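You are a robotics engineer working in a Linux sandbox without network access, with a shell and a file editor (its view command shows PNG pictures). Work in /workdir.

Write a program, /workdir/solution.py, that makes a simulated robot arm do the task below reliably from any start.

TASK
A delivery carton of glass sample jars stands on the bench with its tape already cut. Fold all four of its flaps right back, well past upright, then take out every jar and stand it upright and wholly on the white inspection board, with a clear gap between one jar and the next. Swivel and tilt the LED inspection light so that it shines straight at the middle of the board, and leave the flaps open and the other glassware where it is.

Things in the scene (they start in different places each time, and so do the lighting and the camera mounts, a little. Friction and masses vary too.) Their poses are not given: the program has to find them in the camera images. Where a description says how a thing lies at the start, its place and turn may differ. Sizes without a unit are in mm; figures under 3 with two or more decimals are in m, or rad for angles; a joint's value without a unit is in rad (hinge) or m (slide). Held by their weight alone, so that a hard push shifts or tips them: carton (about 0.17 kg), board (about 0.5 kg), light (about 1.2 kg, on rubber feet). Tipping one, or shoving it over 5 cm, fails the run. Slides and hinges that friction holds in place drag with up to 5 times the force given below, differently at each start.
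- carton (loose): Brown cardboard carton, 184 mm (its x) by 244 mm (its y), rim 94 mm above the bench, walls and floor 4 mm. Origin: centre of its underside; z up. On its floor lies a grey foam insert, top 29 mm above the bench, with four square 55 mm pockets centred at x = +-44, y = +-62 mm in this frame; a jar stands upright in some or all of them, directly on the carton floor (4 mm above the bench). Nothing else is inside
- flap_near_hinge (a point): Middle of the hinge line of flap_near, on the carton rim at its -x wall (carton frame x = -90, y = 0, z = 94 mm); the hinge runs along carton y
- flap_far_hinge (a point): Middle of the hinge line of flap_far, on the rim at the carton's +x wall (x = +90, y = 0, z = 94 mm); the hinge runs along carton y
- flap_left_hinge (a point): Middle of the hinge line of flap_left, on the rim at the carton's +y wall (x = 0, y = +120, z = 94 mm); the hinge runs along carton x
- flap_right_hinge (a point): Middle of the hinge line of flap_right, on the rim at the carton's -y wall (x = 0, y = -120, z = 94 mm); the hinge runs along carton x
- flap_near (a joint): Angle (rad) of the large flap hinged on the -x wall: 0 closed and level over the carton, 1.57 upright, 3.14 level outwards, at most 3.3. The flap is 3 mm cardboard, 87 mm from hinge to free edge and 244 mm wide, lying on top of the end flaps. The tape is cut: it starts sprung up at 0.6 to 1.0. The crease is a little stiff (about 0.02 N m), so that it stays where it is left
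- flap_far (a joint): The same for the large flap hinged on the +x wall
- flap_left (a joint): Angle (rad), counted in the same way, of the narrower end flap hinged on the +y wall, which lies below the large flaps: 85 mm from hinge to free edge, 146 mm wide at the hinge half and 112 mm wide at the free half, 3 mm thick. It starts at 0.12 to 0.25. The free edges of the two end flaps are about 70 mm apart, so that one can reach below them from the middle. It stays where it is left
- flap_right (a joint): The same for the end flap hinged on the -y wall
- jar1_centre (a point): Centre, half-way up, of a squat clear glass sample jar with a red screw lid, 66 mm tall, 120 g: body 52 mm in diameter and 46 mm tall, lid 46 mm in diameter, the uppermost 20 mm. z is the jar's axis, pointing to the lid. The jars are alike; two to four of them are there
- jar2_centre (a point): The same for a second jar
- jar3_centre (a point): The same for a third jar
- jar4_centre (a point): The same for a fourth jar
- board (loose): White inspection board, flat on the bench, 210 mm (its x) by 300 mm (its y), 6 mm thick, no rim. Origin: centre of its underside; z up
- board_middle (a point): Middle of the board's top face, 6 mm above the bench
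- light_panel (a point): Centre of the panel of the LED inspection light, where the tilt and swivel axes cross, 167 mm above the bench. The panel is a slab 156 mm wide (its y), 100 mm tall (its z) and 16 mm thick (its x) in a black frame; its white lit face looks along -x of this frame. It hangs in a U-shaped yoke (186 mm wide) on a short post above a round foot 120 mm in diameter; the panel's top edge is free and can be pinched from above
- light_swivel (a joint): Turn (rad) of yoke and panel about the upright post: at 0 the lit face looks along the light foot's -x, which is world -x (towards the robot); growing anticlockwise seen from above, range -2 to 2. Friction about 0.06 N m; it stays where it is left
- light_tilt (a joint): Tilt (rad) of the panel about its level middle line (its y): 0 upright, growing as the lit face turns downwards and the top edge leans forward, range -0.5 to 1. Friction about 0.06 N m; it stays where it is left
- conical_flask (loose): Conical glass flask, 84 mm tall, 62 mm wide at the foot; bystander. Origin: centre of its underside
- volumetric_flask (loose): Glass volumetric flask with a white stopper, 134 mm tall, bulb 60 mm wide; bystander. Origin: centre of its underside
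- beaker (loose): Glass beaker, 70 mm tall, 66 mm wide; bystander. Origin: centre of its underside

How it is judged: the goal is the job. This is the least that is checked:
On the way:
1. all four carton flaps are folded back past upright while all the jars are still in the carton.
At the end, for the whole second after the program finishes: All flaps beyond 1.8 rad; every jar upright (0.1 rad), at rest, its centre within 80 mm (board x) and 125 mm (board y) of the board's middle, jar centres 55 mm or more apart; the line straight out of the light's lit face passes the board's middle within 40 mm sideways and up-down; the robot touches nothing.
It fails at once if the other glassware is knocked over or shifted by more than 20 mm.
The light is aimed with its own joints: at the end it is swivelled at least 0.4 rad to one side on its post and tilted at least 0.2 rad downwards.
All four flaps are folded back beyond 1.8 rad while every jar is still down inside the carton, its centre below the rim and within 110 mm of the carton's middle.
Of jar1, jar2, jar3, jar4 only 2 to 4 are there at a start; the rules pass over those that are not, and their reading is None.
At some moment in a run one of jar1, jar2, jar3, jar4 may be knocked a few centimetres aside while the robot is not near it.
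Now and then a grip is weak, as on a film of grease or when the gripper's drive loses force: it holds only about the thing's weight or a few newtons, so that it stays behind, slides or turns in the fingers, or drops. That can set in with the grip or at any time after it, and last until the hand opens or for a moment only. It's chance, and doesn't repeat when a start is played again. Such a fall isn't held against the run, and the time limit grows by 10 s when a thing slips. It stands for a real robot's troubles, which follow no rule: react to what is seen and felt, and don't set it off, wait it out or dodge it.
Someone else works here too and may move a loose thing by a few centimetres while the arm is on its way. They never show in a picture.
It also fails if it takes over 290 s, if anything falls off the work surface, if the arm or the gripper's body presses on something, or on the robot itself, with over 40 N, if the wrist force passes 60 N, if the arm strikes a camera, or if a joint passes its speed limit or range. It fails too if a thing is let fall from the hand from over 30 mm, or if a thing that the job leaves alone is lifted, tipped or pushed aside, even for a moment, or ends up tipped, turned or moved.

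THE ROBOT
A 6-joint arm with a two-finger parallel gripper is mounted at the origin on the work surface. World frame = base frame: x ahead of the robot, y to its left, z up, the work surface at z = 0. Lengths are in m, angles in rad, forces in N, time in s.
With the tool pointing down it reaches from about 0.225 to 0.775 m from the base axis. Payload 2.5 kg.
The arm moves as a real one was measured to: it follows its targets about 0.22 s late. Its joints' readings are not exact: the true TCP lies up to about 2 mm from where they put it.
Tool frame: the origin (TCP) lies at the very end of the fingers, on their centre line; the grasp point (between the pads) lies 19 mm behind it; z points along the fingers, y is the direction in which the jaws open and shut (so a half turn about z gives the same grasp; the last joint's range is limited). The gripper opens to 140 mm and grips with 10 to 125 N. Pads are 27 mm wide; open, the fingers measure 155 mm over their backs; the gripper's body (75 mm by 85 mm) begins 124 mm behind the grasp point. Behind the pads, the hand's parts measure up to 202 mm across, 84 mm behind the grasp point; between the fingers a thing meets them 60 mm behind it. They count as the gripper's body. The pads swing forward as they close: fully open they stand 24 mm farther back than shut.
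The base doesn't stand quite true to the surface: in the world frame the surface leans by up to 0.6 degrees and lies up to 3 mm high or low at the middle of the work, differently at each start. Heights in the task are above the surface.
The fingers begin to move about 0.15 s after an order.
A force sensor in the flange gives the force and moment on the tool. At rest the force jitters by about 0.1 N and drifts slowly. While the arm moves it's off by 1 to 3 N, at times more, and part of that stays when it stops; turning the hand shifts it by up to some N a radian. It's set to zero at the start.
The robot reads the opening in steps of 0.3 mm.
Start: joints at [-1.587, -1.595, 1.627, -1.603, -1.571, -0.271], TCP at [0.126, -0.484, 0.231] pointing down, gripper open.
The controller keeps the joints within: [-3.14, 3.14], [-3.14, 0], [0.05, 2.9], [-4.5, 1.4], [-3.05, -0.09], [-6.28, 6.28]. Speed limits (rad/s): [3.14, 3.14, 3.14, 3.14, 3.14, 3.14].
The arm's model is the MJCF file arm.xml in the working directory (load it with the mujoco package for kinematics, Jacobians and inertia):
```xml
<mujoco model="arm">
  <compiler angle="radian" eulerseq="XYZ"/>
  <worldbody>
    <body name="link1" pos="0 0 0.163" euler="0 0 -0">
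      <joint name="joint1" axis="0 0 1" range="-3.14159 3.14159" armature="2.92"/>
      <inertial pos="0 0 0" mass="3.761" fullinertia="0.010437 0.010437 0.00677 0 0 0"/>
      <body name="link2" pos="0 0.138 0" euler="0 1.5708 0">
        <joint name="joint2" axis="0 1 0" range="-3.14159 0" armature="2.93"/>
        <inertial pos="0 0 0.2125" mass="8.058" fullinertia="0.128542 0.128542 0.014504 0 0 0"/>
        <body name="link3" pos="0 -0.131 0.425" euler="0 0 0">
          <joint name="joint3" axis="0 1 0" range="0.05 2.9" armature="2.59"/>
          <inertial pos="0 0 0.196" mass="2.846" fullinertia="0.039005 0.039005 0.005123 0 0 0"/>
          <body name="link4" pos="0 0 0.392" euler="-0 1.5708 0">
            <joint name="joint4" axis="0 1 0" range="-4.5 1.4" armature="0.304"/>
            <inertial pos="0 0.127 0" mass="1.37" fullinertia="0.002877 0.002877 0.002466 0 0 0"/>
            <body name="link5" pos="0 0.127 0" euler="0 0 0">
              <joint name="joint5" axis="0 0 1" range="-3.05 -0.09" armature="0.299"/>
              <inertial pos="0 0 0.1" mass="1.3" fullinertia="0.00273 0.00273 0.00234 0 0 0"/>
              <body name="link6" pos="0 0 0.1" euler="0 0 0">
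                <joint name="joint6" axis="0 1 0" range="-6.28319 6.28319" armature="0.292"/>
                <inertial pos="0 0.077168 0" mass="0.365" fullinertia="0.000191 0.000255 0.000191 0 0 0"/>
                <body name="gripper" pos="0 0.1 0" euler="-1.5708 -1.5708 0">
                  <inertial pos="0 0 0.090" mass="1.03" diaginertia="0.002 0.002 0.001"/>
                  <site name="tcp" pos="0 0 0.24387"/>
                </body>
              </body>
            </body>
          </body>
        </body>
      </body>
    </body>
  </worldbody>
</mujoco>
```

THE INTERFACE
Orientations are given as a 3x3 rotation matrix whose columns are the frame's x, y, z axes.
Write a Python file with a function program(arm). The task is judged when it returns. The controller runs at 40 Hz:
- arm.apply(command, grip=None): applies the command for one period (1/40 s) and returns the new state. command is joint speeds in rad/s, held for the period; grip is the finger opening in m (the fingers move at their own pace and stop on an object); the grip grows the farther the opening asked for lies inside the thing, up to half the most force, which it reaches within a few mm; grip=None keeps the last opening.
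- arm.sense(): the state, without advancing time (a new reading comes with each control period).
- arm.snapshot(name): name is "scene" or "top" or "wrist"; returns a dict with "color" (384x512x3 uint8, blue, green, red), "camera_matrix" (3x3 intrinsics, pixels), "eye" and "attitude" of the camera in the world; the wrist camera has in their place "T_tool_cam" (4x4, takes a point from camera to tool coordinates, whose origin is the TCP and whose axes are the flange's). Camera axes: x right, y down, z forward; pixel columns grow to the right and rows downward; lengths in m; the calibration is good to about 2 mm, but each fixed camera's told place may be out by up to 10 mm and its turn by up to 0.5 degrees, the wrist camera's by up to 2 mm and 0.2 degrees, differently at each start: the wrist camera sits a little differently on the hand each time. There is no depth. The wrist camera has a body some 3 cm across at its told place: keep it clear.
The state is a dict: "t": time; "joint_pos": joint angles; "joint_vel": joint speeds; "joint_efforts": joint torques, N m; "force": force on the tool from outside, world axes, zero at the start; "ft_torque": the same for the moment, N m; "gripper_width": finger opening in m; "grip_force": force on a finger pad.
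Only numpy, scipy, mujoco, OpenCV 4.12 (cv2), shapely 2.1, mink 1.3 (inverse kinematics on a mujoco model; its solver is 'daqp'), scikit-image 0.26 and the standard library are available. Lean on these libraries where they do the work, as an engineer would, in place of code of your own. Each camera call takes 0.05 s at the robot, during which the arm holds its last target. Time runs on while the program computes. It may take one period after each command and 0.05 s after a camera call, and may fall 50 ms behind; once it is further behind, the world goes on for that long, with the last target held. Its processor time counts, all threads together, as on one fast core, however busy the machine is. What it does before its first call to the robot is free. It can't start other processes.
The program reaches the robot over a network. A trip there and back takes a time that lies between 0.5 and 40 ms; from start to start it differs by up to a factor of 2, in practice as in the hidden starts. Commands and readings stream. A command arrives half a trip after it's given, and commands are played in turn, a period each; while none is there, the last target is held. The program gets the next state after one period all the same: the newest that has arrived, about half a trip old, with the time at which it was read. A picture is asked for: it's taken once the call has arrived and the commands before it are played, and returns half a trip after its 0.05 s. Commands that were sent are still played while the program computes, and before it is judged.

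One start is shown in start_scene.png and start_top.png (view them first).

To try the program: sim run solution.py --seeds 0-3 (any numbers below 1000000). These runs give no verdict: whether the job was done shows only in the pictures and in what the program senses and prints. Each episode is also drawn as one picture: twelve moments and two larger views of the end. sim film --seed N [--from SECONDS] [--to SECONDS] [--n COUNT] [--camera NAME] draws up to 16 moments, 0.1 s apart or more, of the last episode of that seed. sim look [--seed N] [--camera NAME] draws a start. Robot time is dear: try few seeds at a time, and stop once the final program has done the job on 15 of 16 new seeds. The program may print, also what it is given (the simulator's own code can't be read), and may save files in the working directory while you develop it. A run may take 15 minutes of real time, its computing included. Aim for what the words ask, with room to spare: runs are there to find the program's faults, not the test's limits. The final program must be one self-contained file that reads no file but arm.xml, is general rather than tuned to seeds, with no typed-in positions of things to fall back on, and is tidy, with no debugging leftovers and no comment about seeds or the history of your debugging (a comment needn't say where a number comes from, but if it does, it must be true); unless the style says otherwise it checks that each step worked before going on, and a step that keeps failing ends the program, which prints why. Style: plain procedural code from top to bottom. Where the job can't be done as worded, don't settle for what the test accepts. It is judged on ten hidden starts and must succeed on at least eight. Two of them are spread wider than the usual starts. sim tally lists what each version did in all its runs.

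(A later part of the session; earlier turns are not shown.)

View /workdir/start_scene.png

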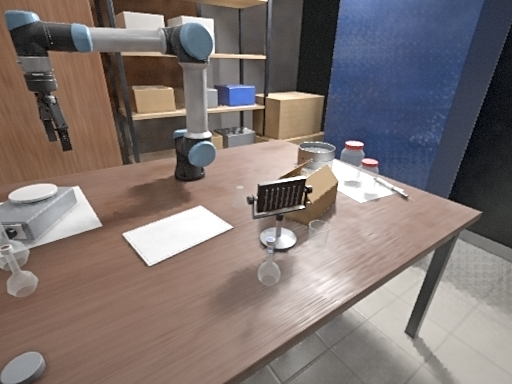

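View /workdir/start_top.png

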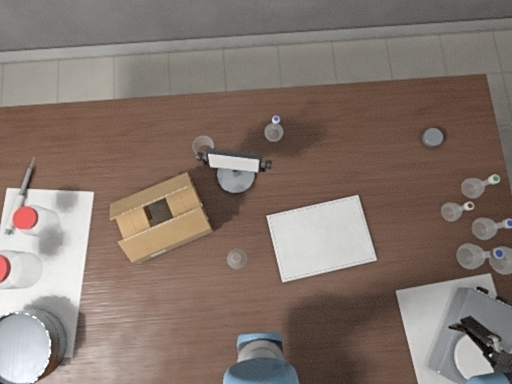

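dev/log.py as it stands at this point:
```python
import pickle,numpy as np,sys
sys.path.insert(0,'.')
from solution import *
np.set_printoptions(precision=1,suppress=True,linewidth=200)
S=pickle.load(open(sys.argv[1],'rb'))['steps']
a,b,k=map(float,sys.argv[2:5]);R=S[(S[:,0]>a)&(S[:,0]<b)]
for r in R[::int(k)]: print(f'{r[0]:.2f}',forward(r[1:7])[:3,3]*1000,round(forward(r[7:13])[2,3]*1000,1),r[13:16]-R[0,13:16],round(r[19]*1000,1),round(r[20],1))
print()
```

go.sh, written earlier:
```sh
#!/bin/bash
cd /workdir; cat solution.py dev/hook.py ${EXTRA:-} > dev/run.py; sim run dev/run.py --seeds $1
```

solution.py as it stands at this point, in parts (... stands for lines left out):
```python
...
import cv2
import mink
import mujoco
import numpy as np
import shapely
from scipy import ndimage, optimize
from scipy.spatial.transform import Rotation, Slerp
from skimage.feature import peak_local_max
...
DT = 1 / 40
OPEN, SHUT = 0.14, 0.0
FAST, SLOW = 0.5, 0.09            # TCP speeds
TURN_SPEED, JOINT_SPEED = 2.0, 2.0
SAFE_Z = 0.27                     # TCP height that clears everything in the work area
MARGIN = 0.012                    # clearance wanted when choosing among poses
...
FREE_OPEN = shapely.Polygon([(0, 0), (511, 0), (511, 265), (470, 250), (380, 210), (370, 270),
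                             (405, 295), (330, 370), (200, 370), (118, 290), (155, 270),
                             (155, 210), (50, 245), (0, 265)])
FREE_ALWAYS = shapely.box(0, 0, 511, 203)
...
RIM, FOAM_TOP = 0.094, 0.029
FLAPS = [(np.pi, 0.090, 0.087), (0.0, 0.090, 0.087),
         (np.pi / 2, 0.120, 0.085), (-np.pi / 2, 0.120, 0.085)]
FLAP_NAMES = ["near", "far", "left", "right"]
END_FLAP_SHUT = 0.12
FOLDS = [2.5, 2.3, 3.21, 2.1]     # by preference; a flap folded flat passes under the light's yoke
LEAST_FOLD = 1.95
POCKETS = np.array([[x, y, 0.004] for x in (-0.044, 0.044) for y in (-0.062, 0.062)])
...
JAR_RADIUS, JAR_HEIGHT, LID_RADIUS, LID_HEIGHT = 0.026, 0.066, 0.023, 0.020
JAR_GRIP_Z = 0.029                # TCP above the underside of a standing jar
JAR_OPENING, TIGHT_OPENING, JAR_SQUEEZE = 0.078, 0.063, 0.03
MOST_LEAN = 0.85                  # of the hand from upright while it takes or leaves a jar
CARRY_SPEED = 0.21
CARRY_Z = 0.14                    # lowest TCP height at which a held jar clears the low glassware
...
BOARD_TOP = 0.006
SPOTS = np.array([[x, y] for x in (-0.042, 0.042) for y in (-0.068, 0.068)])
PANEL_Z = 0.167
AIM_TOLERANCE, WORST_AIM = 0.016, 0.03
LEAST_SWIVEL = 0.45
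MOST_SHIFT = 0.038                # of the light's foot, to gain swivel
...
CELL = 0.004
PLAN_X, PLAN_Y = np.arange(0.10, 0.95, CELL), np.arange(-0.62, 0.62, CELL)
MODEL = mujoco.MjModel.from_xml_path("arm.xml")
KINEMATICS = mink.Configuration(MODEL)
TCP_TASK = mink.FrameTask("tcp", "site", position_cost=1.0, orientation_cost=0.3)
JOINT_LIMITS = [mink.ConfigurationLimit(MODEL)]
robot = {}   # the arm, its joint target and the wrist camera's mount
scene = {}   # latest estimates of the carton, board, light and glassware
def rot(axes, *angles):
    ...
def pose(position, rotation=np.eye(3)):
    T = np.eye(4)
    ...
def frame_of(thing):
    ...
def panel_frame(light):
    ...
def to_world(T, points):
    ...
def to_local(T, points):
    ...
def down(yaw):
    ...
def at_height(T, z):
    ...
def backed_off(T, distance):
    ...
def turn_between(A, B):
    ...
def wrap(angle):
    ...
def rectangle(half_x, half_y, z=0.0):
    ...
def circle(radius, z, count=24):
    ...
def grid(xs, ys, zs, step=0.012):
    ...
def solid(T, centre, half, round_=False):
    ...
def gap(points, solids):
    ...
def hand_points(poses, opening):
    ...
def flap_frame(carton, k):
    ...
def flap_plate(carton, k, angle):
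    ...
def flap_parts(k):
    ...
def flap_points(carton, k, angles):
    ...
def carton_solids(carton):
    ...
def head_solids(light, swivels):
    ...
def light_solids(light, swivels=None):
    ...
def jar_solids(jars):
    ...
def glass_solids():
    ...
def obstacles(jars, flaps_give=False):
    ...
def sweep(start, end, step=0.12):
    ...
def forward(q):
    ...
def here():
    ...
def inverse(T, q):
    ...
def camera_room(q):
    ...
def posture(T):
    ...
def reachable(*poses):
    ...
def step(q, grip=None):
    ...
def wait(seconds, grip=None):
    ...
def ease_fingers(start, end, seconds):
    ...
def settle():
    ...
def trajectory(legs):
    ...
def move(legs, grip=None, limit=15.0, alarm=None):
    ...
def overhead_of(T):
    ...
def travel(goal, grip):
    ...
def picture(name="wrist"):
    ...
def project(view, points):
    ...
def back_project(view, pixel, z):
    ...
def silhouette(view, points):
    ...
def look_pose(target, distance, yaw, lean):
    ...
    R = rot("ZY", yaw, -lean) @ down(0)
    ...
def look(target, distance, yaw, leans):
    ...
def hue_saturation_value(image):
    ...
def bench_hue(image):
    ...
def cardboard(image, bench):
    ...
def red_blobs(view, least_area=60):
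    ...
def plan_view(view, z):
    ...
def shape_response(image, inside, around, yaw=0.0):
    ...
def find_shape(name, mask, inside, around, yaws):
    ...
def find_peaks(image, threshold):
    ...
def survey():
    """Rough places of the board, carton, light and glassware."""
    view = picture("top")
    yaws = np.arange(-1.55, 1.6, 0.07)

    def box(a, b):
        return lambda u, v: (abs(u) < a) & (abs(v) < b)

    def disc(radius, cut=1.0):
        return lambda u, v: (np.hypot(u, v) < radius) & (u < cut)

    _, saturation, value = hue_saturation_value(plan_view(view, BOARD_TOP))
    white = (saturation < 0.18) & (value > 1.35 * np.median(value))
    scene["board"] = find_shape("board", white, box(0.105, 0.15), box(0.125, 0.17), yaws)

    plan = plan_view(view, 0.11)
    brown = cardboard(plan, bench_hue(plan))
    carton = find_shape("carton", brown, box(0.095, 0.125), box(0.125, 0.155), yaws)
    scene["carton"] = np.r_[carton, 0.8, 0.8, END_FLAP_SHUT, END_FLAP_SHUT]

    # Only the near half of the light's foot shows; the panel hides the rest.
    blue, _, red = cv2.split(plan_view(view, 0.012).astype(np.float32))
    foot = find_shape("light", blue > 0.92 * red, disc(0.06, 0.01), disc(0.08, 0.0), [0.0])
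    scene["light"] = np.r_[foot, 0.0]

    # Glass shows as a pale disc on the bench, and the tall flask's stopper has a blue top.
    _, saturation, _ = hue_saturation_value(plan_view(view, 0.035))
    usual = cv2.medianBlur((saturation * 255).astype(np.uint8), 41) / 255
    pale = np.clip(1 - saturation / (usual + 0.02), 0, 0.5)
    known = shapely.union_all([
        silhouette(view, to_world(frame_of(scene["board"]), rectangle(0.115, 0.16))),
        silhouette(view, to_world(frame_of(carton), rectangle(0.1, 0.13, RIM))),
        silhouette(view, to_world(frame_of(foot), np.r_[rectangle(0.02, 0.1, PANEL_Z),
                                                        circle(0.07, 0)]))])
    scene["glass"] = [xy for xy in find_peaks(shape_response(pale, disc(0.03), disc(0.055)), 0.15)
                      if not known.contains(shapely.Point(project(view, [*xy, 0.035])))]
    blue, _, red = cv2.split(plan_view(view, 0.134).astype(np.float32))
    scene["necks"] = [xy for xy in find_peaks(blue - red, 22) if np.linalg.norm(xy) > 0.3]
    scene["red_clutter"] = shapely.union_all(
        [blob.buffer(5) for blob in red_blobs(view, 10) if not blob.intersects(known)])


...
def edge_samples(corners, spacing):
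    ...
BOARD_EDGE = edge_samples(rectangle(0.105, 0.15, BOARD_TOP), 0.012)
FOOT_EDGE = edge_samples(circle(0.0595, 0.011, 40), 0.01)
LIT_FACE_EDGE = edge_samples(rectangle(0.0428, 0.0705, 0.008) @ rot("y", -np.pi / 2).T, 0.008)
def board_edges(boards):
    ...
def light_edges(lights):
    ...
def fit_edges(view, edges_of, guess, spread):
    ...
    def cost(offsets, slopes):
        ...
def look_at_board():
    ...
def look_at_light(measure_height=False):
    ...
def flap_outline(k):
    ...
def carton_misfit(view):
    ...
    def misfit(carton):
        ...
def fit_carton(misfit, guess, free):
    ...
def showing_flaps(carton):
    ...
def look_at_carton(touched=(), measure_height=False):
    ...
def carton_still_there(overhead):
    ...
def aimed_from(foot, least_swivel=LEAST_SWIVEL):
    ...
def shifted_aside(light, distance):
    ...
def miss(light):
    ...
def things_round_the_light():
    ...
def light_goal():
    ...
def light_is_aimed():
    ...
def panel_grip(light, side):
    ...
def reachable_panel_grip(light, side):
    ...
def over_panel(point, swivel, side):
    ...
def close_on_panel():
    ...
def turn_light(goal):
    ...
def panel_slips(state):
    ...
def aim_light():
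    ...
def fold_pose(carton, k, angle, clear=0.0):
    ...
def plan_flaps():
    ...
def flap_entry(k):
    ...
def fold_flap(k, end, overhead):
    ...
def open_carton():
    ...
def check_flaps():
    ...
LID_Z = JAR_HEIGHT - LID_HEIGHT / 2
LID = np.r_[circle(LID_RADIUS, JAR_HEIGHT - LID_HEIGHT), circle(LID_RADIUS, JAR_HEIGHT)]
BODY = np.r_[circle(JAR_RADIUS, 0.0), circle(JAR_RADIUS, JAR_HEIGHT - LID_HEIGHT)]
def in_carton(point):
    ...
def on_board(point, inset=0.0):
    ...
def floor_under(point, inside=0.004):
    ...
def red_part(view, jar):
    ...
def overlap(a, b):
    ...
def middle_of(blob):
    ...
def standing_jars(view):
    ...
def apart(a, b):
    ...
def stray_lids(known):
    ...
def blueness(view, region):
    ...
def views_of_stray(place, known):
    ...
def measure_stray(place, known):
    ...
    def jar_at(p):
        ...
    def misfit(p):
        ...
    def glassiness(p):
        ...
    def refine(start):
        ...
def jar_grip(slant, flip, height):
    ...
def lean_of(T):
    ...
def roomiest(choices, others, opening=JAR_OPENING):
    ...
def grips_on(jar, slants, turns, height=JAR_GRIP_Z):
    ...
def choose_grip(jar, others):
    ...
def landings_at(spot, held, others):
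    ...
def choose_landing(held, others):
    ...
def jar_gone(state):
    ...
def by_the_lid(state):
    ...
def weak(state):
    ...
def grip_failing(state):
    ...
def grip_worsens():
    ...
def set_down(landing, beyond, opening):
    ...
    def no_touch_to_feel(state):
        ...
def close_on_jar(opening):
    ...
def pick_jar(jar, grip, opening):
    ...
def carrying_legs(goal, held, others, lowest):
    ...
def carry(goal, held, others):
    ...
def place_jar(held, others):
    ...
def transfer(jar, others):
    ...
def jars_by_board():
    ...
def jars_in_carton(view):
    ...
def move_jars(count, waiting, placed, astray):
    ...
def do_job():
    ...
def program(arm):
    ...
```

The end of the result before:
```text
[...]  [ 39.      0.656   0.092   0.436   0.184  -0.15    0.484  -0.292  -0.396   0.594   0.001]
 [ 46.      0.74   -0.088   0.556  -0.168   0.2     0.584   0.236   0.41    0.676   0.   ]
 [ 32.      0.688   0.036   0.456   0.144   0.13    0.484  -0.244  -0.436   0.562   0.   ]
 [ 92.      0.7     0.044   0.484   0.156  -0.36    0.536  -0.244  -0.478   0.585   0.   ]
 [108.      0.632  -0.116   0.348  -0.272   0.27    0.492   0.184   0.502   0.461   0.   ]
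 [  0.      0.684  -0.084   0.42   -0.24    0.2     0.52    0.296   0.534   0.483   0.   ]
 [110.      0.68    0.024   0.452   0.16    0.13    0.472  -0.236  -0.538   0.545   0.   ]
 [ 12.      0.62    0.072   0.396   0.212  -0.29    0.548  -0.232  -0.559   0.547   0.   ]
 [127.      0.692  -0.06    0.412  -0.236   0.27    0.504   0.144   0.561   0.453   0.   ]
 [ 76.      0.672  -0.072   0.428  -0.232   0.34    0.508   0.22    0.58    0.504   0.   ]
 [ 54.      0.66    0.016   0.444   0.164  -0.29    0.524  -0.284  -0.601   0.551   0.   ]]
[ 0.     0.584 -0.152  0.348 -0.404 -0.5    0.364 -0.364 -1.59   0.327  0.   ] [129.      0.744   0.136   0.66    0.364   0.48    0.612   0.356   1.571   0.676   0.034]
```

```bash
cd /workdir && cat > dev/t.py <<'E'
import sys;sys.path.insert(0,'.')
import pickle,solution as s
from solution import *
np.set_printoptions(precision=3,suppress=True,linewidth=200)
S=pickle.load(open('data/s1.pkl','rb'));top=S['snaps'][0]
ims=[]
for i in (48,69,109,39):
    im=cv2.imread(f'data/looks/{i}.png');ims.append(im)
    s.picture=lambda n='wrist':dict(image=im,K=top['camera_matrix'],camera=pose(top['eye'],top['attitude']))
    survey();scene['light_start']=scene['light'][:2]
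    park,ends=plan_flaps();scene['carton'][4:]=ends
    print(i,park,ends,scene['light'],scene['glass'],scene['necks'])
    P=things_round_the_light()
    for d in (0,.008,.02,.038):
        l=shifted_aside(scene['light'],d);ls=light_solids(l);g=[gap(p[None],ls) for p in P];print('  ',d,min(g),P[np.argmin(g)],np.argmin(g),len(P),miss(l))
cv2.imwrite('m.png',np.vstack([np.hstack(ims[:2]),np.hstack(ims[2:])]))
E
python dev/t.py
```

View /workdir/m.png

```text
48 -0.4 [2.5, 3.21, 2.5, 2.5] [ 0.708 -0.152  0.     0.     0.   ] [array([ 0.356, -0.028]), array([0.856, 0.044]), array([0.26, 0.58]), array([ 0.84 , -0.244]), array([ 0.22 , -0.592]), array([ 0.444, -0.612]), array([ 0.14 , -0.016]), array([ 0.796, -0.108]), array([0.152, 0.068]), array([0.696, 0.476]), array([ 0.228, -0.42 ]), array([0.724, 0.592]), array([ 0.124, -0.432]), array([ 0.312, -0.612]), array([0.628, 0.592]), array([0.544, 0.516]), array([ 0.132, -0.6  ]), array([0.468, 0.592])] [array([0.864, 0.044])]
   0 0.0054761365294256625 [ 0.767 -0.124  0.01 ] 836 1256 0.048182434835074915
   0.008 0.005962297183232559 [ 0.764 -0.117  0.01 ] 835 1256 0.04016355550181153
   0.02 0.007131387467559716 [ 0.764 -0.117  0.01 ] 835 1256 0.02814613227766718
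   0.038 0.002981871339812075 [ 0.695 -0.098  0.088] 206 1256 0.010137225567082098
69 0.0 [2.5, 2.5, 2.5, 2.5] [ 0.728 -0.092  0.     0.     0.   ] [array([0.388, 0.032]), array([0.768, 0.14 ]), array([ 0.74 , -0.608]), array([ 0.264, -0.436]), array([0.228, 0.536]), array([0.66 , 0.484]), array([ 0.116, -0.568]), array([ 0.496, -0.612]), array([0.308, 0.588]), array([ 0.14, -0.04]), array([ 0.204, -0.592]), array([0.148, 0.04 ]), array([ 0.856, -0.176])] [array([0.764, 0.14 ])]
   0 0.060169952104630095 [ 0.827 -0.159  0.01 ] 952 1136 0.03499154519520729
   0.008 1.0 [0.471 0.385 0.094] 0 1136 0.026985995870913448
   0.02 1.0 [0.471 0.385 0.094] 0 1136 0.014982055464723656
   0.038 1.0 [0.471 0.385 0.094] 0 1136 3.8430063207973133e-17
109 0.0 [2.5, 3.21, 2.5, 2.5] [0.668 0.068 0.    0.    0.   ] [array([ 0.368, -0.064]), array([ 0.812, -0.592]), array([ 0.764, -0.168]), array([ 0.568, -0.608]), array([ 0.336, -0.596]), array([ 0.128, -0.504]), array([0.744, 0.012]), array([0.156, 0.52 ]), array([ 0.148, -0.004]), array([ 0.156, -0.076]), array([ 0.312, -0.46 ]), array([0.284, 0.592]), array([0.84, 0.14]), array([0.6  , 0.592]), array([0.596, 0.508]), array([ 0.216, -0.612]), array([0.244, 0.524]), array([0.936, 0.588])] [array([ 0.1 , -0.62]), array([ 0.768, -0.172])]
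   0 0.0017172307756696398 [0.715 0.029 0.01 ] 816 1264 0.024792074436281484
   0.008 0.0002823285929585556 [0.715 0.029 0.01 ] 816 1264 0.01678802807810841
   0.02 9.4700178532095e-05 [0.715 0.029 0.01 ] 816 1264 0.004786233535865311
   0.038 0.002081826890081996 [0.712 0.021 0.01 ] 817 1264 1.4619240702890548e-18
39 0.0 [2.5, 2.5, 2.5, 2.5] [0.656 0.092 0.    0.    0.   ] [array([ 0.416, -0.028]), array([ 0.776, -0.592]), array([ 0.536, -0.604]), array([ 0.784, -0.156]), array([0.184, 0.52 ]), array([ 0.292, -0.448]), array([0.252, 0.588]), array([ 0.248, -0.592]), array([0.612, 0.492]), array([0.148, 0.596]), array([0.184, 0.02 ]), array([0.716, 0.176]), array([0.8  , 0.172]), array([ 0.156, -0.06 ]), array([ 0.124, -0.512])] [array([ 0.788, -0.16 ])]
   0 0.010453922257168055 [0.7   0.147 0.01 ] 934 1184 0.01285274700247359
   0.008 0.0182876258689105 [0.7   0.147 0.01 ] 934 1184 0.004851363020542288
   0.02 0.030092997332465482 [0.7   0.147 0.01 ] 934 1184 3.399944316475033e-17
   0.038 0.0478816104560148 [0.7   0.147 0.01 ] 934 1184 1.3291983512139085e-17
```

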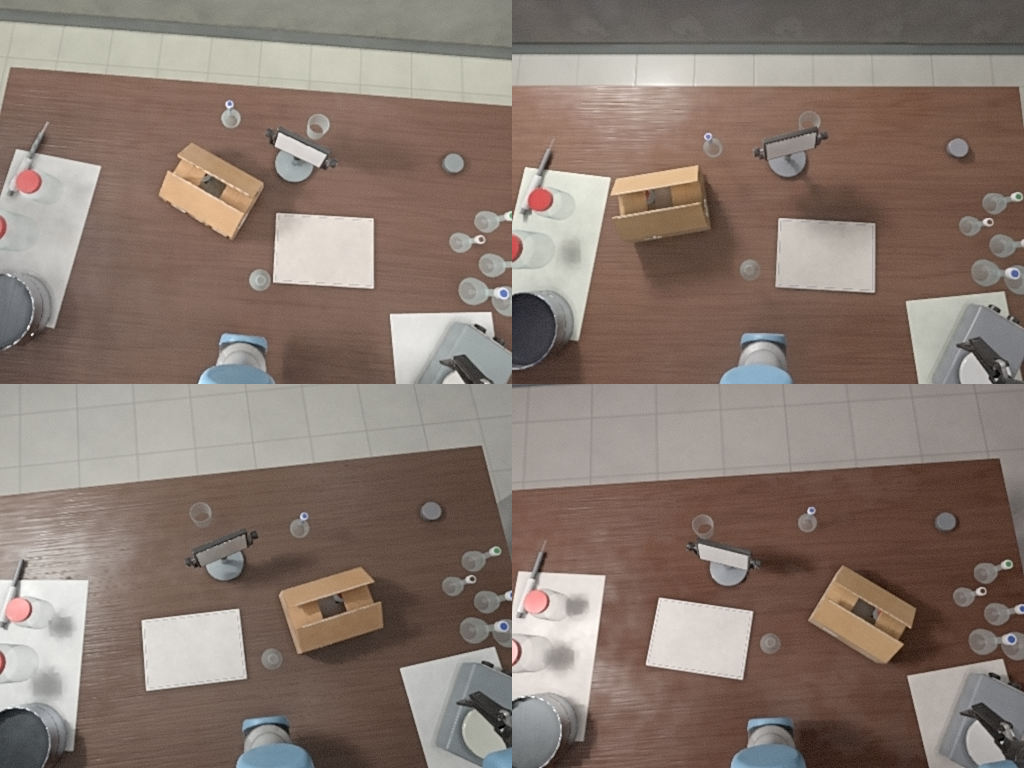

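```bash
cd /workdir && cp solution.py dev/before.py && python - <<'E'
s=open('solution.py').read()
a='''    _, saturation, _ = hue_saturation_value(plan_view(view, 0.035))
    usual = cv2.medianBlur((saturation * 255).astype(np.uint8), 41) / 255
    pale = np.clip(1 - saturation / (usual + 0.02), 0, 0.5)
'''
b='''    _, saturation, value = hue_saturation_value(plan_view(view, 0.035))
    usual_saturation, usual_value = (cv2.medianBlur((channel * 255).astype(np.uint8), 41) / 255
                                     for channel in (saturation, value))
    pale = np.clip(1 - saturation / (usual_saturation + 0.02), 0, 0.5) * (value > 0.85 * usual_value)
'''
assert a in s
open('solution.py','w').write(s.replace(a,b))
E
cat > dev/t.py <<'E'
import sys;sys.path.insert(0,'.');sys.path.insert(0,'dev')
import pickle,solution as s,before as b
from solution import *
np.set_printoptions(precision=3,suppress=True,linewidth=200)
S=pickle.load(open('data/s1.pkl','rb'));top=S['snaps'][0]
tiles=[];cnt=[]
for i in range(130):
    im=cv2.imread(f'data/looks/{i}.png')
    v=dict(image=im,K=top['camera_matrix'],camera=pose(top['eye'],top['attitude']))
    s.picture=b.picture=lambda n='wrist':v
    s.survey();b.survey()
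    f=lambda G:[g for g in G if .22<g[0]<.93 and abs(g[1])<.38]
    A,B=f(s.scene['glass']),f(b.scene['glass']);cnt.append((len(A),len(B)))
    for g in B:
        if min([np.linalg.norm(g-a) for a in A],default=1)>.02:
            u,w=project(v,[*g,.035]).astype(int);t=cv2.copyMakeBorder(im,30,30,30,30,0)[w:w+60,u:u+60];t=cv2.resize(t,(120,120));cv2.circle(t,(60,60),3,(0,255,0),-1);cv2.putText(t,str(i),(2,12),0,.4,(0,255,255));tiles.append(t)
print(np.bincount(np.array(cnt)[:,0]),np.bincount(np.array(cnt)[:,1]),len(tiles))
tiles+=[np.zeros((120,120,3),np.uint8)]*(-len(tiles)%10)
cv2.imwrite('m.png',np.vstack([np.hstack(tiles[i:i+10]) for i in range(0,len(tiles),10)]))
E
python dev/t.py
```

View /workdir/m.png

```text
[  0   0   4 118   6   2] [ 0  0  3 83 42  2] 42
```

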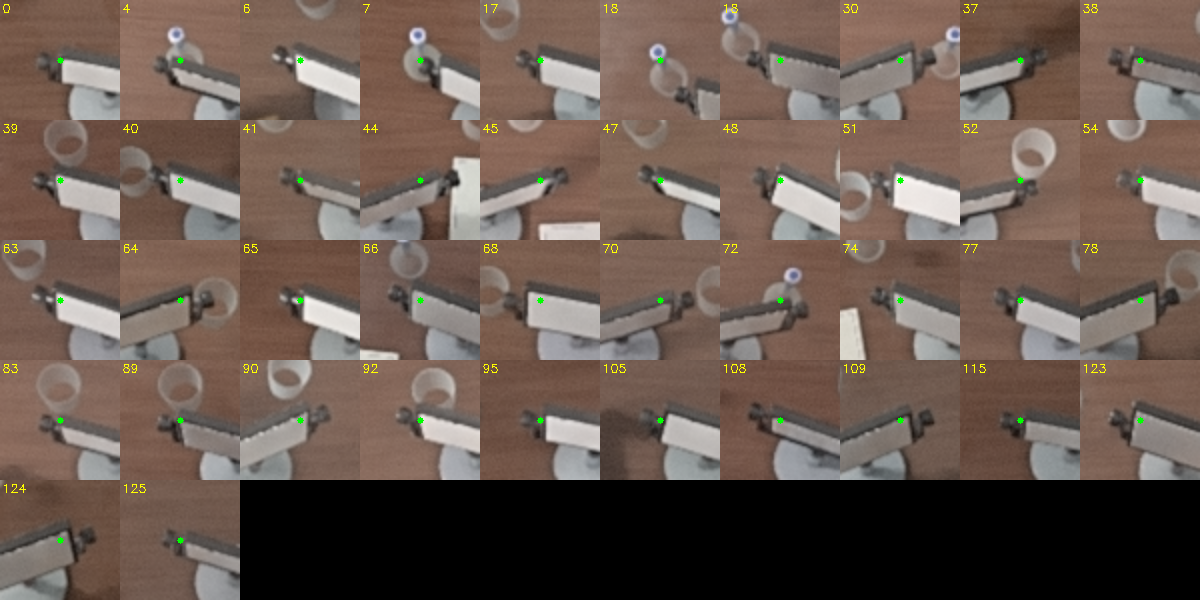

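```bash
cd /workdir && python - <<'E'
s=open('solution.py').read()
a='''    scene["necks"] = [xy for xy in find_peaks(blue - red, 22) if np.linalg.norm(xy) > 0.3]
'''
b=a+'''    scene["glass"] += [xy for xy in scene["necks"]
                       if all(np.linalg.norm(xy - other) > 0.02 for other in scene["glass"])]
'''
assert a in s
open('solution.py','w').write(s.replace(a,b))
E
cat > dev/t.py <<'E'
import sys;sys.path.insert(0,'.')
import pickle,solution as s
from solution import *
S=pickle.load(open('data/s1.pkl','rb'));top=S['snaps'][0]
tiles=[]
for i in range(130):
    im=cv2.imread(f'data/looks/{i}.png')
    v=dict(image=im,K=top['camera_matrix'],camera=pose(top['eye'],top['attitude']))
    s.picture=lambda n='wrist':v
    s.survey()
    A=[g for g in scene['glass'] if .22<g[0]<.93 and abs(g[1])<.38]
    if len(A)!=3:
        for g in A: cv2.circle(im,tuple(project(v,[*g,.035]).astype(int).tolist()),2,(0,255,0),-1)
        t=im[60:330,100:420].copy();cv2.putText(t,str(i),(2,12),0,.5,(0,255,255));tiles.append(t)
print(len(tiles));tiles=tiles[:16]
tiles+=[tiles[0]*0]*(-len(tiles)%4)
cv2.imwrite('m.png',np.vstack([np.hstack(tiles[i:i+4]) for i in range(0,len(tiles),4)]))
E
python dev/t.py; OMP_NUM_THREADS=1 python dev/kin.py "range(260)"
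```

View /workdir/m.png

```text
15
39 t=111 self=0.038 light=0.071 arm=0.141 q6=2.2    miss 0.005 sw -0.45 shift 0.008
48 t=118 self=0.028 light=0.085 arm=0.127 q6=2.4    miss 0.016 sw 0.45 shift 0.032
69 t=111 self=0.026 light=0.087 arm=1.000 q6=2.0    miss 0.006 sw 0.45 shift 0.029
109 t=109 self=0.056 light=0.078 arm=1.000 q6=2.8    miss 0.008 sw -0.45 shift 0.017
162 t=106 self=0.060 light=0.076 arm=0.125 q6=2.6    miss 0.005 sw -0.45 shift 0.011
169 t=111 self=0.038 light=0.067 arm=0.122 q6=2.2    miss 0.006 sw -0.45 shift 0.014
176 t=107 self=0.032 light=0.043 arm=0.091 q6=2.0    miss 0.005 sw 0.45 shift 0.008
178 t=120 self=0.028 light=0.082 arm=0.133 q6=2.4    miss 0.007 sw 0.45 shift 0.029
199 t=112 self=0.026 light=0.084 arm=1.000 q6=2.1    miss 0.005 sw 0.45 shift 0.038
239 t=109 self=0.056 light=0.077 arm=1.000 q6=2.7    miss 0.004 sw -0.45 shift 0.008
[105.225   0.015] [125.975   0.065]
```

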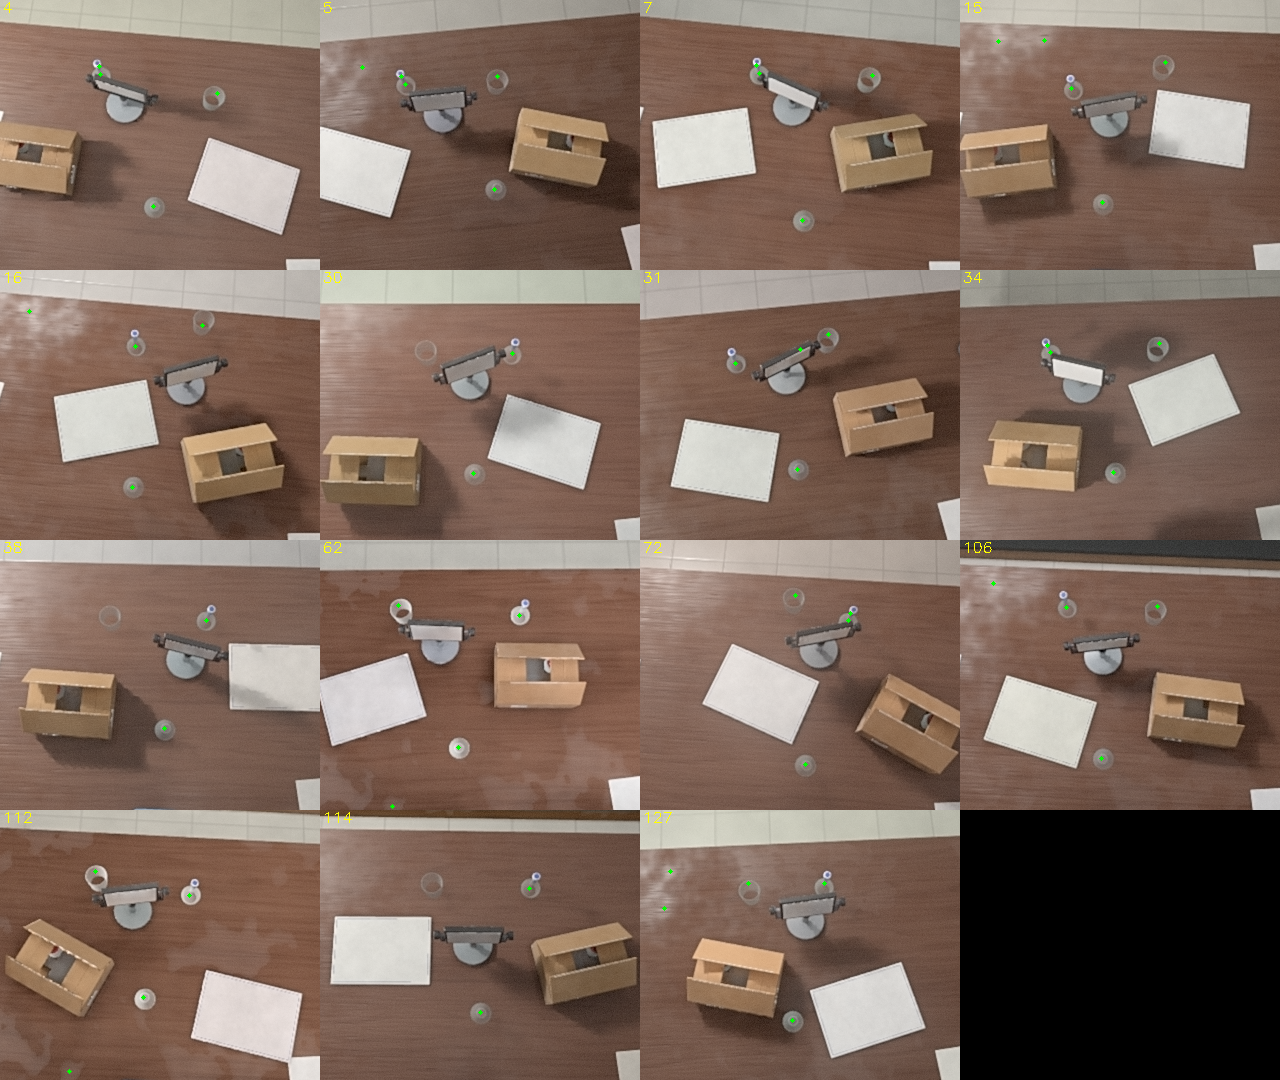

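```bash
cd /workdir && dev/go.sh 203,48,1 2>&1 | grep -v -E "fold_flap|choose_grip|set_down|np.True_" | awk '!(/look_at_carton/ && p){print} {p=/look_at_carton/}'; sim tally | tail -2
```

```text
seed 203: ran (155.76 s, 9.96 s of it while the program computed)
  peaks (forces smoothed over 0.04 s; joint_speed as a share of its limit): {'wrist_N': 22.95, 'joint_speed': 0.63}; upsets: ['jar4 knocked at 15.2 s', 'board was moved 23 mm at 61.6 s']
  printed:
       3.1 look_at_board [ 0.396 -0.227 -0.001 -0.041]
       4.7 look_at_light (array([ 0.647, -0.146,  0.003,  0.354,  0.009]), array([0.313, 0.56 ]))
       6.7 look_at_carton [ 0.608  0.13   0.009 -0.48   0.867  0.806  0.12   0.12 ]
      53.6 flaps folded back to [2.45 2.51 2.48 3.17]
      63.0 fit_edges 0.62
      63.0 the board has moved
      71.7 jars_by_board ([array([-0.042, -0.069])], 0)
      73.9 look_at_carton [ 0.609  0.13   0.003 -0.477  2.472  2.523  2.482  3.171]
      91.2 jars_by_board ([array([-0.041, -0.069]), array([ 0.046, -0.069])], 0)
      93.3 look_at_carton [ 0.609  0.13   0.003 -0.477  2.472  2.523  2.475  3.176]
     102.2 fit_edges 0.55
     111.2 jars_by_board ([array([-0.042, -0.069]), array([-0.041,  0.069]), array([ 0.046, -0.069])], 0)
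     113.4 look_at_carton [ 0.609  0.13   0.003 -0.478  2.471  2.524  2.489  3.169]
     130.6 jars_by_board ([array([-0.041, -0.07 ]), array([-0.041,  0.069]), array([0.044, 0.07 ]), array([ 0.046, -0.069])], 0)
     132.8 look_at_carton [ 0.609  0.13   0.003 -0.477  2.461  2.531  2.494  3.178]
     135.0 look_at_light (array([ 0.647, -0.145,  0.003,  0.364,  0.022]), array([0.23 , 0.552]))
     137.3 fit_edges 0.29
     137.4 fit_edges 0.29
     148.9 fit_edges 0.63
     148.9 look_at_light (array([ 0.629, -0.111,  0.003,  0.467,  0.578]), array([0.374, 0.565]))
     152.4 look_at_carton [ 0.608  0.13   0.003 -0.477  2.461  2.532  2.48   3.183]
     154.5 jars_by_board ([array([-0.042, -0.069]), array([-0.041,  0.069]), array([0.044, 0.07 ]), array([ 0.046, -0.069])], 0)
     154.5 done: 4 jars on the board; the light is aimed within 24 mm of its middle
     154.5 grip dips at []
     154.5 saved data/run_600_140.pkl
seed 48: ran (155.93 s, 10.25 s of it while the program computed)
  peaks (forces smoothed over 0.04 s; joint_speed as a share of its limit): {'wrist_N': 22.46, 'joint_speed': 0.63}; upsets: ['board was moved 16 mm at 49.2 s']
  printed:
       3.2 look_at_board [ 0.451 -0.224 -0.003  0.03 ]
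       5.0 look_at_light (array([ 0.713, -0.116,  0.   , -0.37 , -0.132]), array([0.393, 0.527]))
       6.9 look_at_carton [ 0.591  0.126  0.003 -0.434  0.644  0.716  0.12   0.12 ]
      54.0 flaps folded back to [2.38 3.15 2.37 2.36]
      58.3 the grip on the jar is poor: gripping again
      64.6 fit_edges 0.59
      64.6 the board has moved
      73.0 jars_by_board ([array([-0.041, -0.067])], 0)
      75.3 look_at_carton [ 0.592  0.127  0.005 -0.433  2.376  3.139  2.388  2.326]
      92.6 jars_by_board ([array([-0.042, -0.067]), array([ 0.044, -0.065])], 0)
      94.7 look_at_carton [ 0.592  0.127  0.005 -0.434  2.393  3.136  2.387  2.326]
     103.5 fit_edges 0.56
     112.0 jars_by_board ([array([-0.043,  0.073]), array([-0.042, -0.067]), array([ 0.045, -0.065])], 0)
     114.3 look_at_carton [ 0.592  0.127  0.005 -0.433  2.367  3.146  2.383  2.336]
     131.9 jars_by_board ([array([-0.043,  0.073]), array([-0.041, -0.067]), array([0.043, 0.074]), array([ 0.045, -0.065])], 0)
     134.2 look_at_carton [ 0.592  0.127  0.005 -0.433  2.363  3.137  2.372  2.345]
     135.8 look_at_light (array([ 0.713, -0.118,  0.   , -0.357, -0.141]), array([0.368, 0.506]))
     149.3 fit_edges 0.65
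     149.3 look_at_light (array([ 0.704, -0.1  ,  0.   ,  0.483,  0.51 ]), array([0.436, 0.508]))
     152.7 look_at_carton [ 0.592  0.127  0.005 -0.434  2.382  3.13   2.375  2.358]
     154.6 jars_by_board ([array([-0.043,  0.073]), array([-0.041, -0.067]), array([0.043, 0.074]), array([ 0.045, -0.065])], 0)
     154.6 done: 4 jars on the board; the light is aimed within 14 mm of its middle
     154.6 grip dips at [58.242]
     154.6 saved data/run_588_116.pkl
seed 1: ran (120.45 s, 8.43 s of it while the program computed)
  peaks (forces smoothed over 0.04 s; joint_speed as a share of its limit): {'wrist_N': 10.83, 'joint_speed': 0.63}; upsets: ['jar2 knocked at 42.7 s']
  printed:
       4.7 look_at_board [ 0.611  0.318 -0.002 -0.063]
       6.6 look_at_light (array([ 0.651,  0.03 , -0.   ,  0.022,  0.   ]), array([-1.435,  0.511]))
       9.7 look_at_carton [ 0.557 -0.278  0.007 -0.128  0.807  0.718  0.12   0.12 ]
      55.4 flaps folded back to [2.46 2.5  2.53 2.48]
      61.9 move ('STOP', array([ 0.515, -0.209,  0.152]), np.False_)
      70.7 move ('STOP', array([0.657, 0.383, 0.039]), np.False_)
      75.1 jars_by_board ([array([0.043, 0.073])], 0)
      77.9 look_at_carton [ 0.555 -0.279  0.002 -0.13   2.507  2.456  2.521  2.485]
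      88.7 fit_edges 0.58
      97.6 jars_by_board ([array([-0.043,  0.072]), array([0.043, 0.073])], 0)
     100.0 look_at_carton [ 0.555 -0.279  0.002 -0.13   2.507  2.463  2.523  2.477]
     101.8 look_at_light (array([ 0.65 ,  0.03 , -0.   ,  0.028,  0.008]), array([-1.434,  0.512]))
     103.8 fit_edges 0.29
     103.8 fit_edges 0.29
     114.3 fit_edges 0.65
     114.3 look_at_light (array([ 0.648,  0.027, -0.   , -1.419,  0.501]), array([-1.444,  0.508]))
     116.8 look_at_carton [ 0.555 -0.279  0.002 -0.131  2.508  2.46   2.522  2.485]
     119.2 jars_by_board ([array([-0.043,  0.072]), array([0.043, 0.073])], 0)
     119.2 done: 2 jars on the board; the light is aimed within 8 mm of its middle
     119.2 grip dips at [61.292]
     119.2 saved data/run_544_-259.pkl
seed 1 drawn, picture: /workdir/pics/film_26_1.png
seed 48 drawn, picture: /workdir/pics/film_26_48.png
seed 203 drawn, picture: /workdir/pics/film_26_203.png
3 run
version 9, dev/run.py: 3 runs, on seeds 1,48,203; peak wrist force 23 N, highest fall 0 mm, largest shift of a thing to be left alone 0 mm
The program as it stands hasn't run.
```

```bash
cd /workdir && python dev/log.py data/run_544_-259.pkl 60 72 10; python dev/log.py data/run_600_140.pkl 140 148 8
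```

View /workdir/pics/film_26_203.png

```text
60.02 [ 516.1 -210.4   51.1] 73.8 [0. 0. 0.] 48.0 62.1
60.27 [ 516.4 -210.6   84.3] 123.5 [-0.7  0.5  0.4] 48.0 62.1
60.52 [ 516.7 -210.8  126.5] 140.0 [-0.3  0.3  1.4] 48.0 62.1
60.77 [ 516.2 -210.4  138.4] 140.0 [-0.6  0.8  0.6] 48.0 62.1
61.02 [ 516.1 -210.4  139.7] 140.5 [-0.1  1.3  0.5] 48.0 62.1
61.27 [ 515.9 -210.   145.3] 166.6 [ 0.8  0.6 -0.3] 48.0 62.1
61.52 [ 514.4 -206.   158.1] 151.9 [0.1 0.1 1.2] 50.4 23.3
61.77 [ 515.1 -208.2  152.6] 151.9 [0.4 0.5 1. ] 50.4 23.2
62.02 [ 515.2 -208.6  151.9] 151.9 [0.1 0.4 1.3] 50.4 23.2
62.27 [ 515.2 -208.6  152. ] 158.1 [-0.1  0.8  1.2] 50.4 23.2
62.52 [ 514.4 -206.6  166.3] 184.5 [ 0.8 -0.7  1.1] 50.4 23.2
62.77 [ 502.8 -179.4  182.3] 185.1 [ 0.5 -0.5 -0.3] 50.4 23.2
63.02 [ 483.8 -133.8  185. ] 184.5 [-0.4  0.7  0.5] 50.4 23.2
63.27 [466.1 -86.2 181.1] 165.6 [0.4 1.  1.1] 50.4 23.2
63.52 [452.6 -41.2 163. ] 155.0 [ 0.7  0.6 -0.4] 50.4 23.2
63.77 [443.6   7.9 155.8] 152.4 [0.4 1.9 1.4] 50.4 23.2
64.02 [441.4  58.4 149. ] 140.8 [0.3 3.4 0.9] 50.4 23.2
64.27 [447.4 108.4 141.6] 140.1 [-1.6  1.1  1. ] 50.4 23.2
64.52 [462.1 157.8 140.5] 140.2 [-0.6  2.9  0.7] 50.4 23.2
64.77 [484.2 205.  140.6] 140.2 [-0.9  2.6  0.9] 50.4 23.2
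65.02 [511.6 249.7 140.7] 140.2 [-2.4  2.7  0.5] 50.4 23.2
65.27 [542.5 292.2 140.7] 140.3 [-1.   3.4  1.1] 50.4 23.2
65.52 [574.3 332.2 140.6] 140.0 [-1.6  5.  -0. ] 50.4 23.2
65.77 [589.9 352.5 139.9] 140.0 [-2.3  4.   1.4] 50.4 23.2
66.02 [592.4 355.6 139.8] 140.0 [-1.5  3.2  0.5] 50.4 23.2
66.44 [592.7 355.9 139.8] 140.0 [-1.8  3.5  0.7] 50.4 23.2
66.69 [604.2 349.6 140. ] 140.2 [-3.1  3.7  0.8] 50.4 23.2
66.94 [638.4 350.7 140.4] 140.1 [-0.3  1.8  1. ] 50.4 23.2
67.19 [654.5 375.4 139.8] 140.0 [-0.7  5.   0.4] 50.4 23.2
67.44 [657.  382.  139.7] 140.0 [-1.5  3.3  0.2] 50.4 23.2
67.69 [657.3 382.7 139.8] 139.5 [-2.   3.6  0.6] 50.4 23.2
67.94 [657.5 382.9 134. ] 117.5 [-1.1  3.5  2. ] 50.4 23.2
68.19 [657.5 382.9 112.7] 92.5 [-1.   4.6  1.7] 50.4 23.2
68.44 [657.5 382.9  88.1] 67.5 [-1.4  4.6  0.9] 50.4 23.2
68.69 [657.3 382.8  64.8] 57.0 [-1.8  3.1  0.8] 50.4 23.2
68.94 [657.3 382.8  57.7] 57.0 [-1.9  4.   0.9] 50.4 23.2
69.19 [657.3 382.8  56.9] 56.5 [-1.9  3.6  2.1] 50.4 23.2
69.44 [657.3 382.8  55.3] 52.6 [-1.9  3.7  1.7] 50.4 23.2
69.69 [657.3 382.8  51.7] 48.6 [-1.4  3.9  1.4] 50.4 23.2
69.94 [657.3 382.8  47.7] 44.6 [-1.6  4.6  1.5] 50.4 23.2
70.19 [657.3 382.8  43.7] 40.6 [-1.6  4.2  1.7] 50.4 23.2
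70.44 [657.3 382.8  39.7] 36.6 [-1.7  4.3  0.7] 50.4 23.2
70.69 [657.2 382.8  38. ] 38.9 [-1.4  4.3  1. ] 50.4 23.2
70.94 [657.2 382.8  38.6] 38.9 [-1.5  4.   0.6] 47.7 68.9
71.19 [657.3 382.8  38.9] 38.9 [-1.4  4.2  2.2] 77.9 0.0
71.44 [657.2 382.8  39.4] 53.9 [-1.4  4.3  1.7] 77.9 0.0
71.69 [657.5 382.9  65.6] 103.9 [-0.9  3.1  2. ] 77.9 0.0
71.94 [658.  383.1 112.1] 138.9 [0.3 3.8 2.8] 77.9 0.0

140.02 [ 645.7 -147.5  190.4] 190.1 [0. 0. 0.] 14.0 54.5
140.22 [ 645.6 -147.6  190.3] 190.0 [-0.5  0.5  1.1] 14.0 54.5
140.42 [ 644.5 -148.2  190.2] 189.6 [-0.3  1.4  4.2] 14.0 54.7
140.62 [ 642.7 -149.1  189.9] 188.9 [-1.5  3.1  5.1] 14.0 55.1
140.82 [ 640.9 -150.1  189.4] 188.0 [-1.6  2.6  7. ] 14.0 55.4
141.02 [ 639.2 -151.1  188.6] 187.1 [-1.4  2.4  8.1] 14.0 55.6
141.22 [ 637.5 -151.8  187.9] 187.1 [0.3 3.5 5.1] 14.0 55.3
141.42 [ 637.  -151.9  187.8] 187.1 [2.5 3.  2.8] 14.0 55.0
141.62 [ 636.9 -151.9  187.8] 187.1 [2.6 3.  1.5] 14.0 55.0
141.82 [ 636.9 -151.9  187.8] 189.0 [3.3 2.7 0.4] 14.0 54.8
142.02 [ 636.2 -151.7  188.4] 192.1 [  5.9   1.8 -13.7] 14.0 53.8
142.22 [ 634.8 -149.5  189.8] 192.1 [  6.6   2.5 -15.9] 14.0 53.7
142.42 [ 632.9 -145.4  190.3] 192.1 [  5.    2.7 -15.4] 14.0 53.7
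142.62 [ 630.8 -141.   190.3] 192.1 [  5.4   2.8 -16. ] 14.0 53.7
142.82 [ 628.6 -136.5  190.3] 192.1 [  5.5   2.6 -15.8] 14.0 53.7
143.02 [ 626.4 -132.   190.4] 192.1 [  5.4   2.5 -16.4] 14.0 53.7
143.22 [ 624.2 -127.5  190.4] 192.1 [  5.5   2.5 -15.4] 14.0 53.7
143.42 [ 622.1 -123.   190.4] 192.0 [  5.4   2.4 -16.2] 14.0 53.7
143.62 [ 620.1 -119.   189.8] 188.5 [  5.1   3.4 -16.3] 14.0 53.7
143.82 [ 619.8 -117.7  188.3] 188.1 [ 1.8  3.2 -5.2] 14.0 54.8
144.02 [ 620.  -117.5  188.1] 188.1 [ 0.9  2.9 -1.8] 14.0 55.2
144.22 [ 620.  -117.4  188.1] 188.1 [ 0.6  3.  -1.9] 14.3 46.6
144.42 [ 620.1 -117.4  188.1] 188.1 [ 5.4  3.2 -4.1] 26.0 0.0
144.62 [ 620.2 -117.4  188.1] 188.1 [ 5.4  3.1 -3.9] 69.7 0.0
144.82 [ 620.2 -117.4  188.1] 188.2 [ 5.2  3.4 -4.2] 70.0 0.0
145.02 [ 619.5 -117.7  189. ] 198.3 [ 5.7  3.6 -4.2] 70.0 0.0
145.22 [ 613.1 -121.   200.4] 222.7 [ 5.3  4.  -4.7] 70.0 0.0
145.42 [ 604.4 -126.5  221.1] 249.5 [ 3.1  2.5 -6. ] 70.0 0.0
145.62 [ 601.8 -128.8  245.6] 268.7 [ 4.7  2.5 -2.7] 70.0 0.0
145.82 [ 600.1 -128.   263.5] 270.0 [ 4.7  3.3 -1.9] 70.0 0.0
146.02 [ 598.9 -127.8  268.8] 270.0 [ 4.   2.2 -3.5] 70.0 0.0
146.22 [ 598.6 -127.8  269.8] 270.0 [ 4.   1.6 -3.1] 70.0 0.0
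146.42 [ 598.6 -127.9  270. ] 270.0 [ 3.8  1.9 -3. ] 70.0 0.0
146.62 [ 596.4 -128.9  269.8] 269.6 [ 3.8  3.5 -3. ] 104.9 0.0
146.82 [ 579.2 -138.4  269.3] 269.6 [ 4.6  1.4 -1.7] 139.9 0.0
147.02 [ 552.9 -151.9  268.8] 269.7 [ 4.7  1.7 -2.5] 139.9 0.0
147.22 [ 529.6 -163.6  268.8] 269.7 [ 6.8  2.5 -3.7] 139.9 0.0
147.42 [ 511.7 -175.   268.9] 269.7 [ 6.7  2.6 -2.8] 139.9 0.0
147.62 [ 498.6 -189.   269. ] 269.8 [ 7.3  2.4 -2.3] 139.9 0.0
147.82 [ 488.4 -207.6  268.9] 261.7 [ 9.6  2.6 -0.9] 139.9 0.0
```

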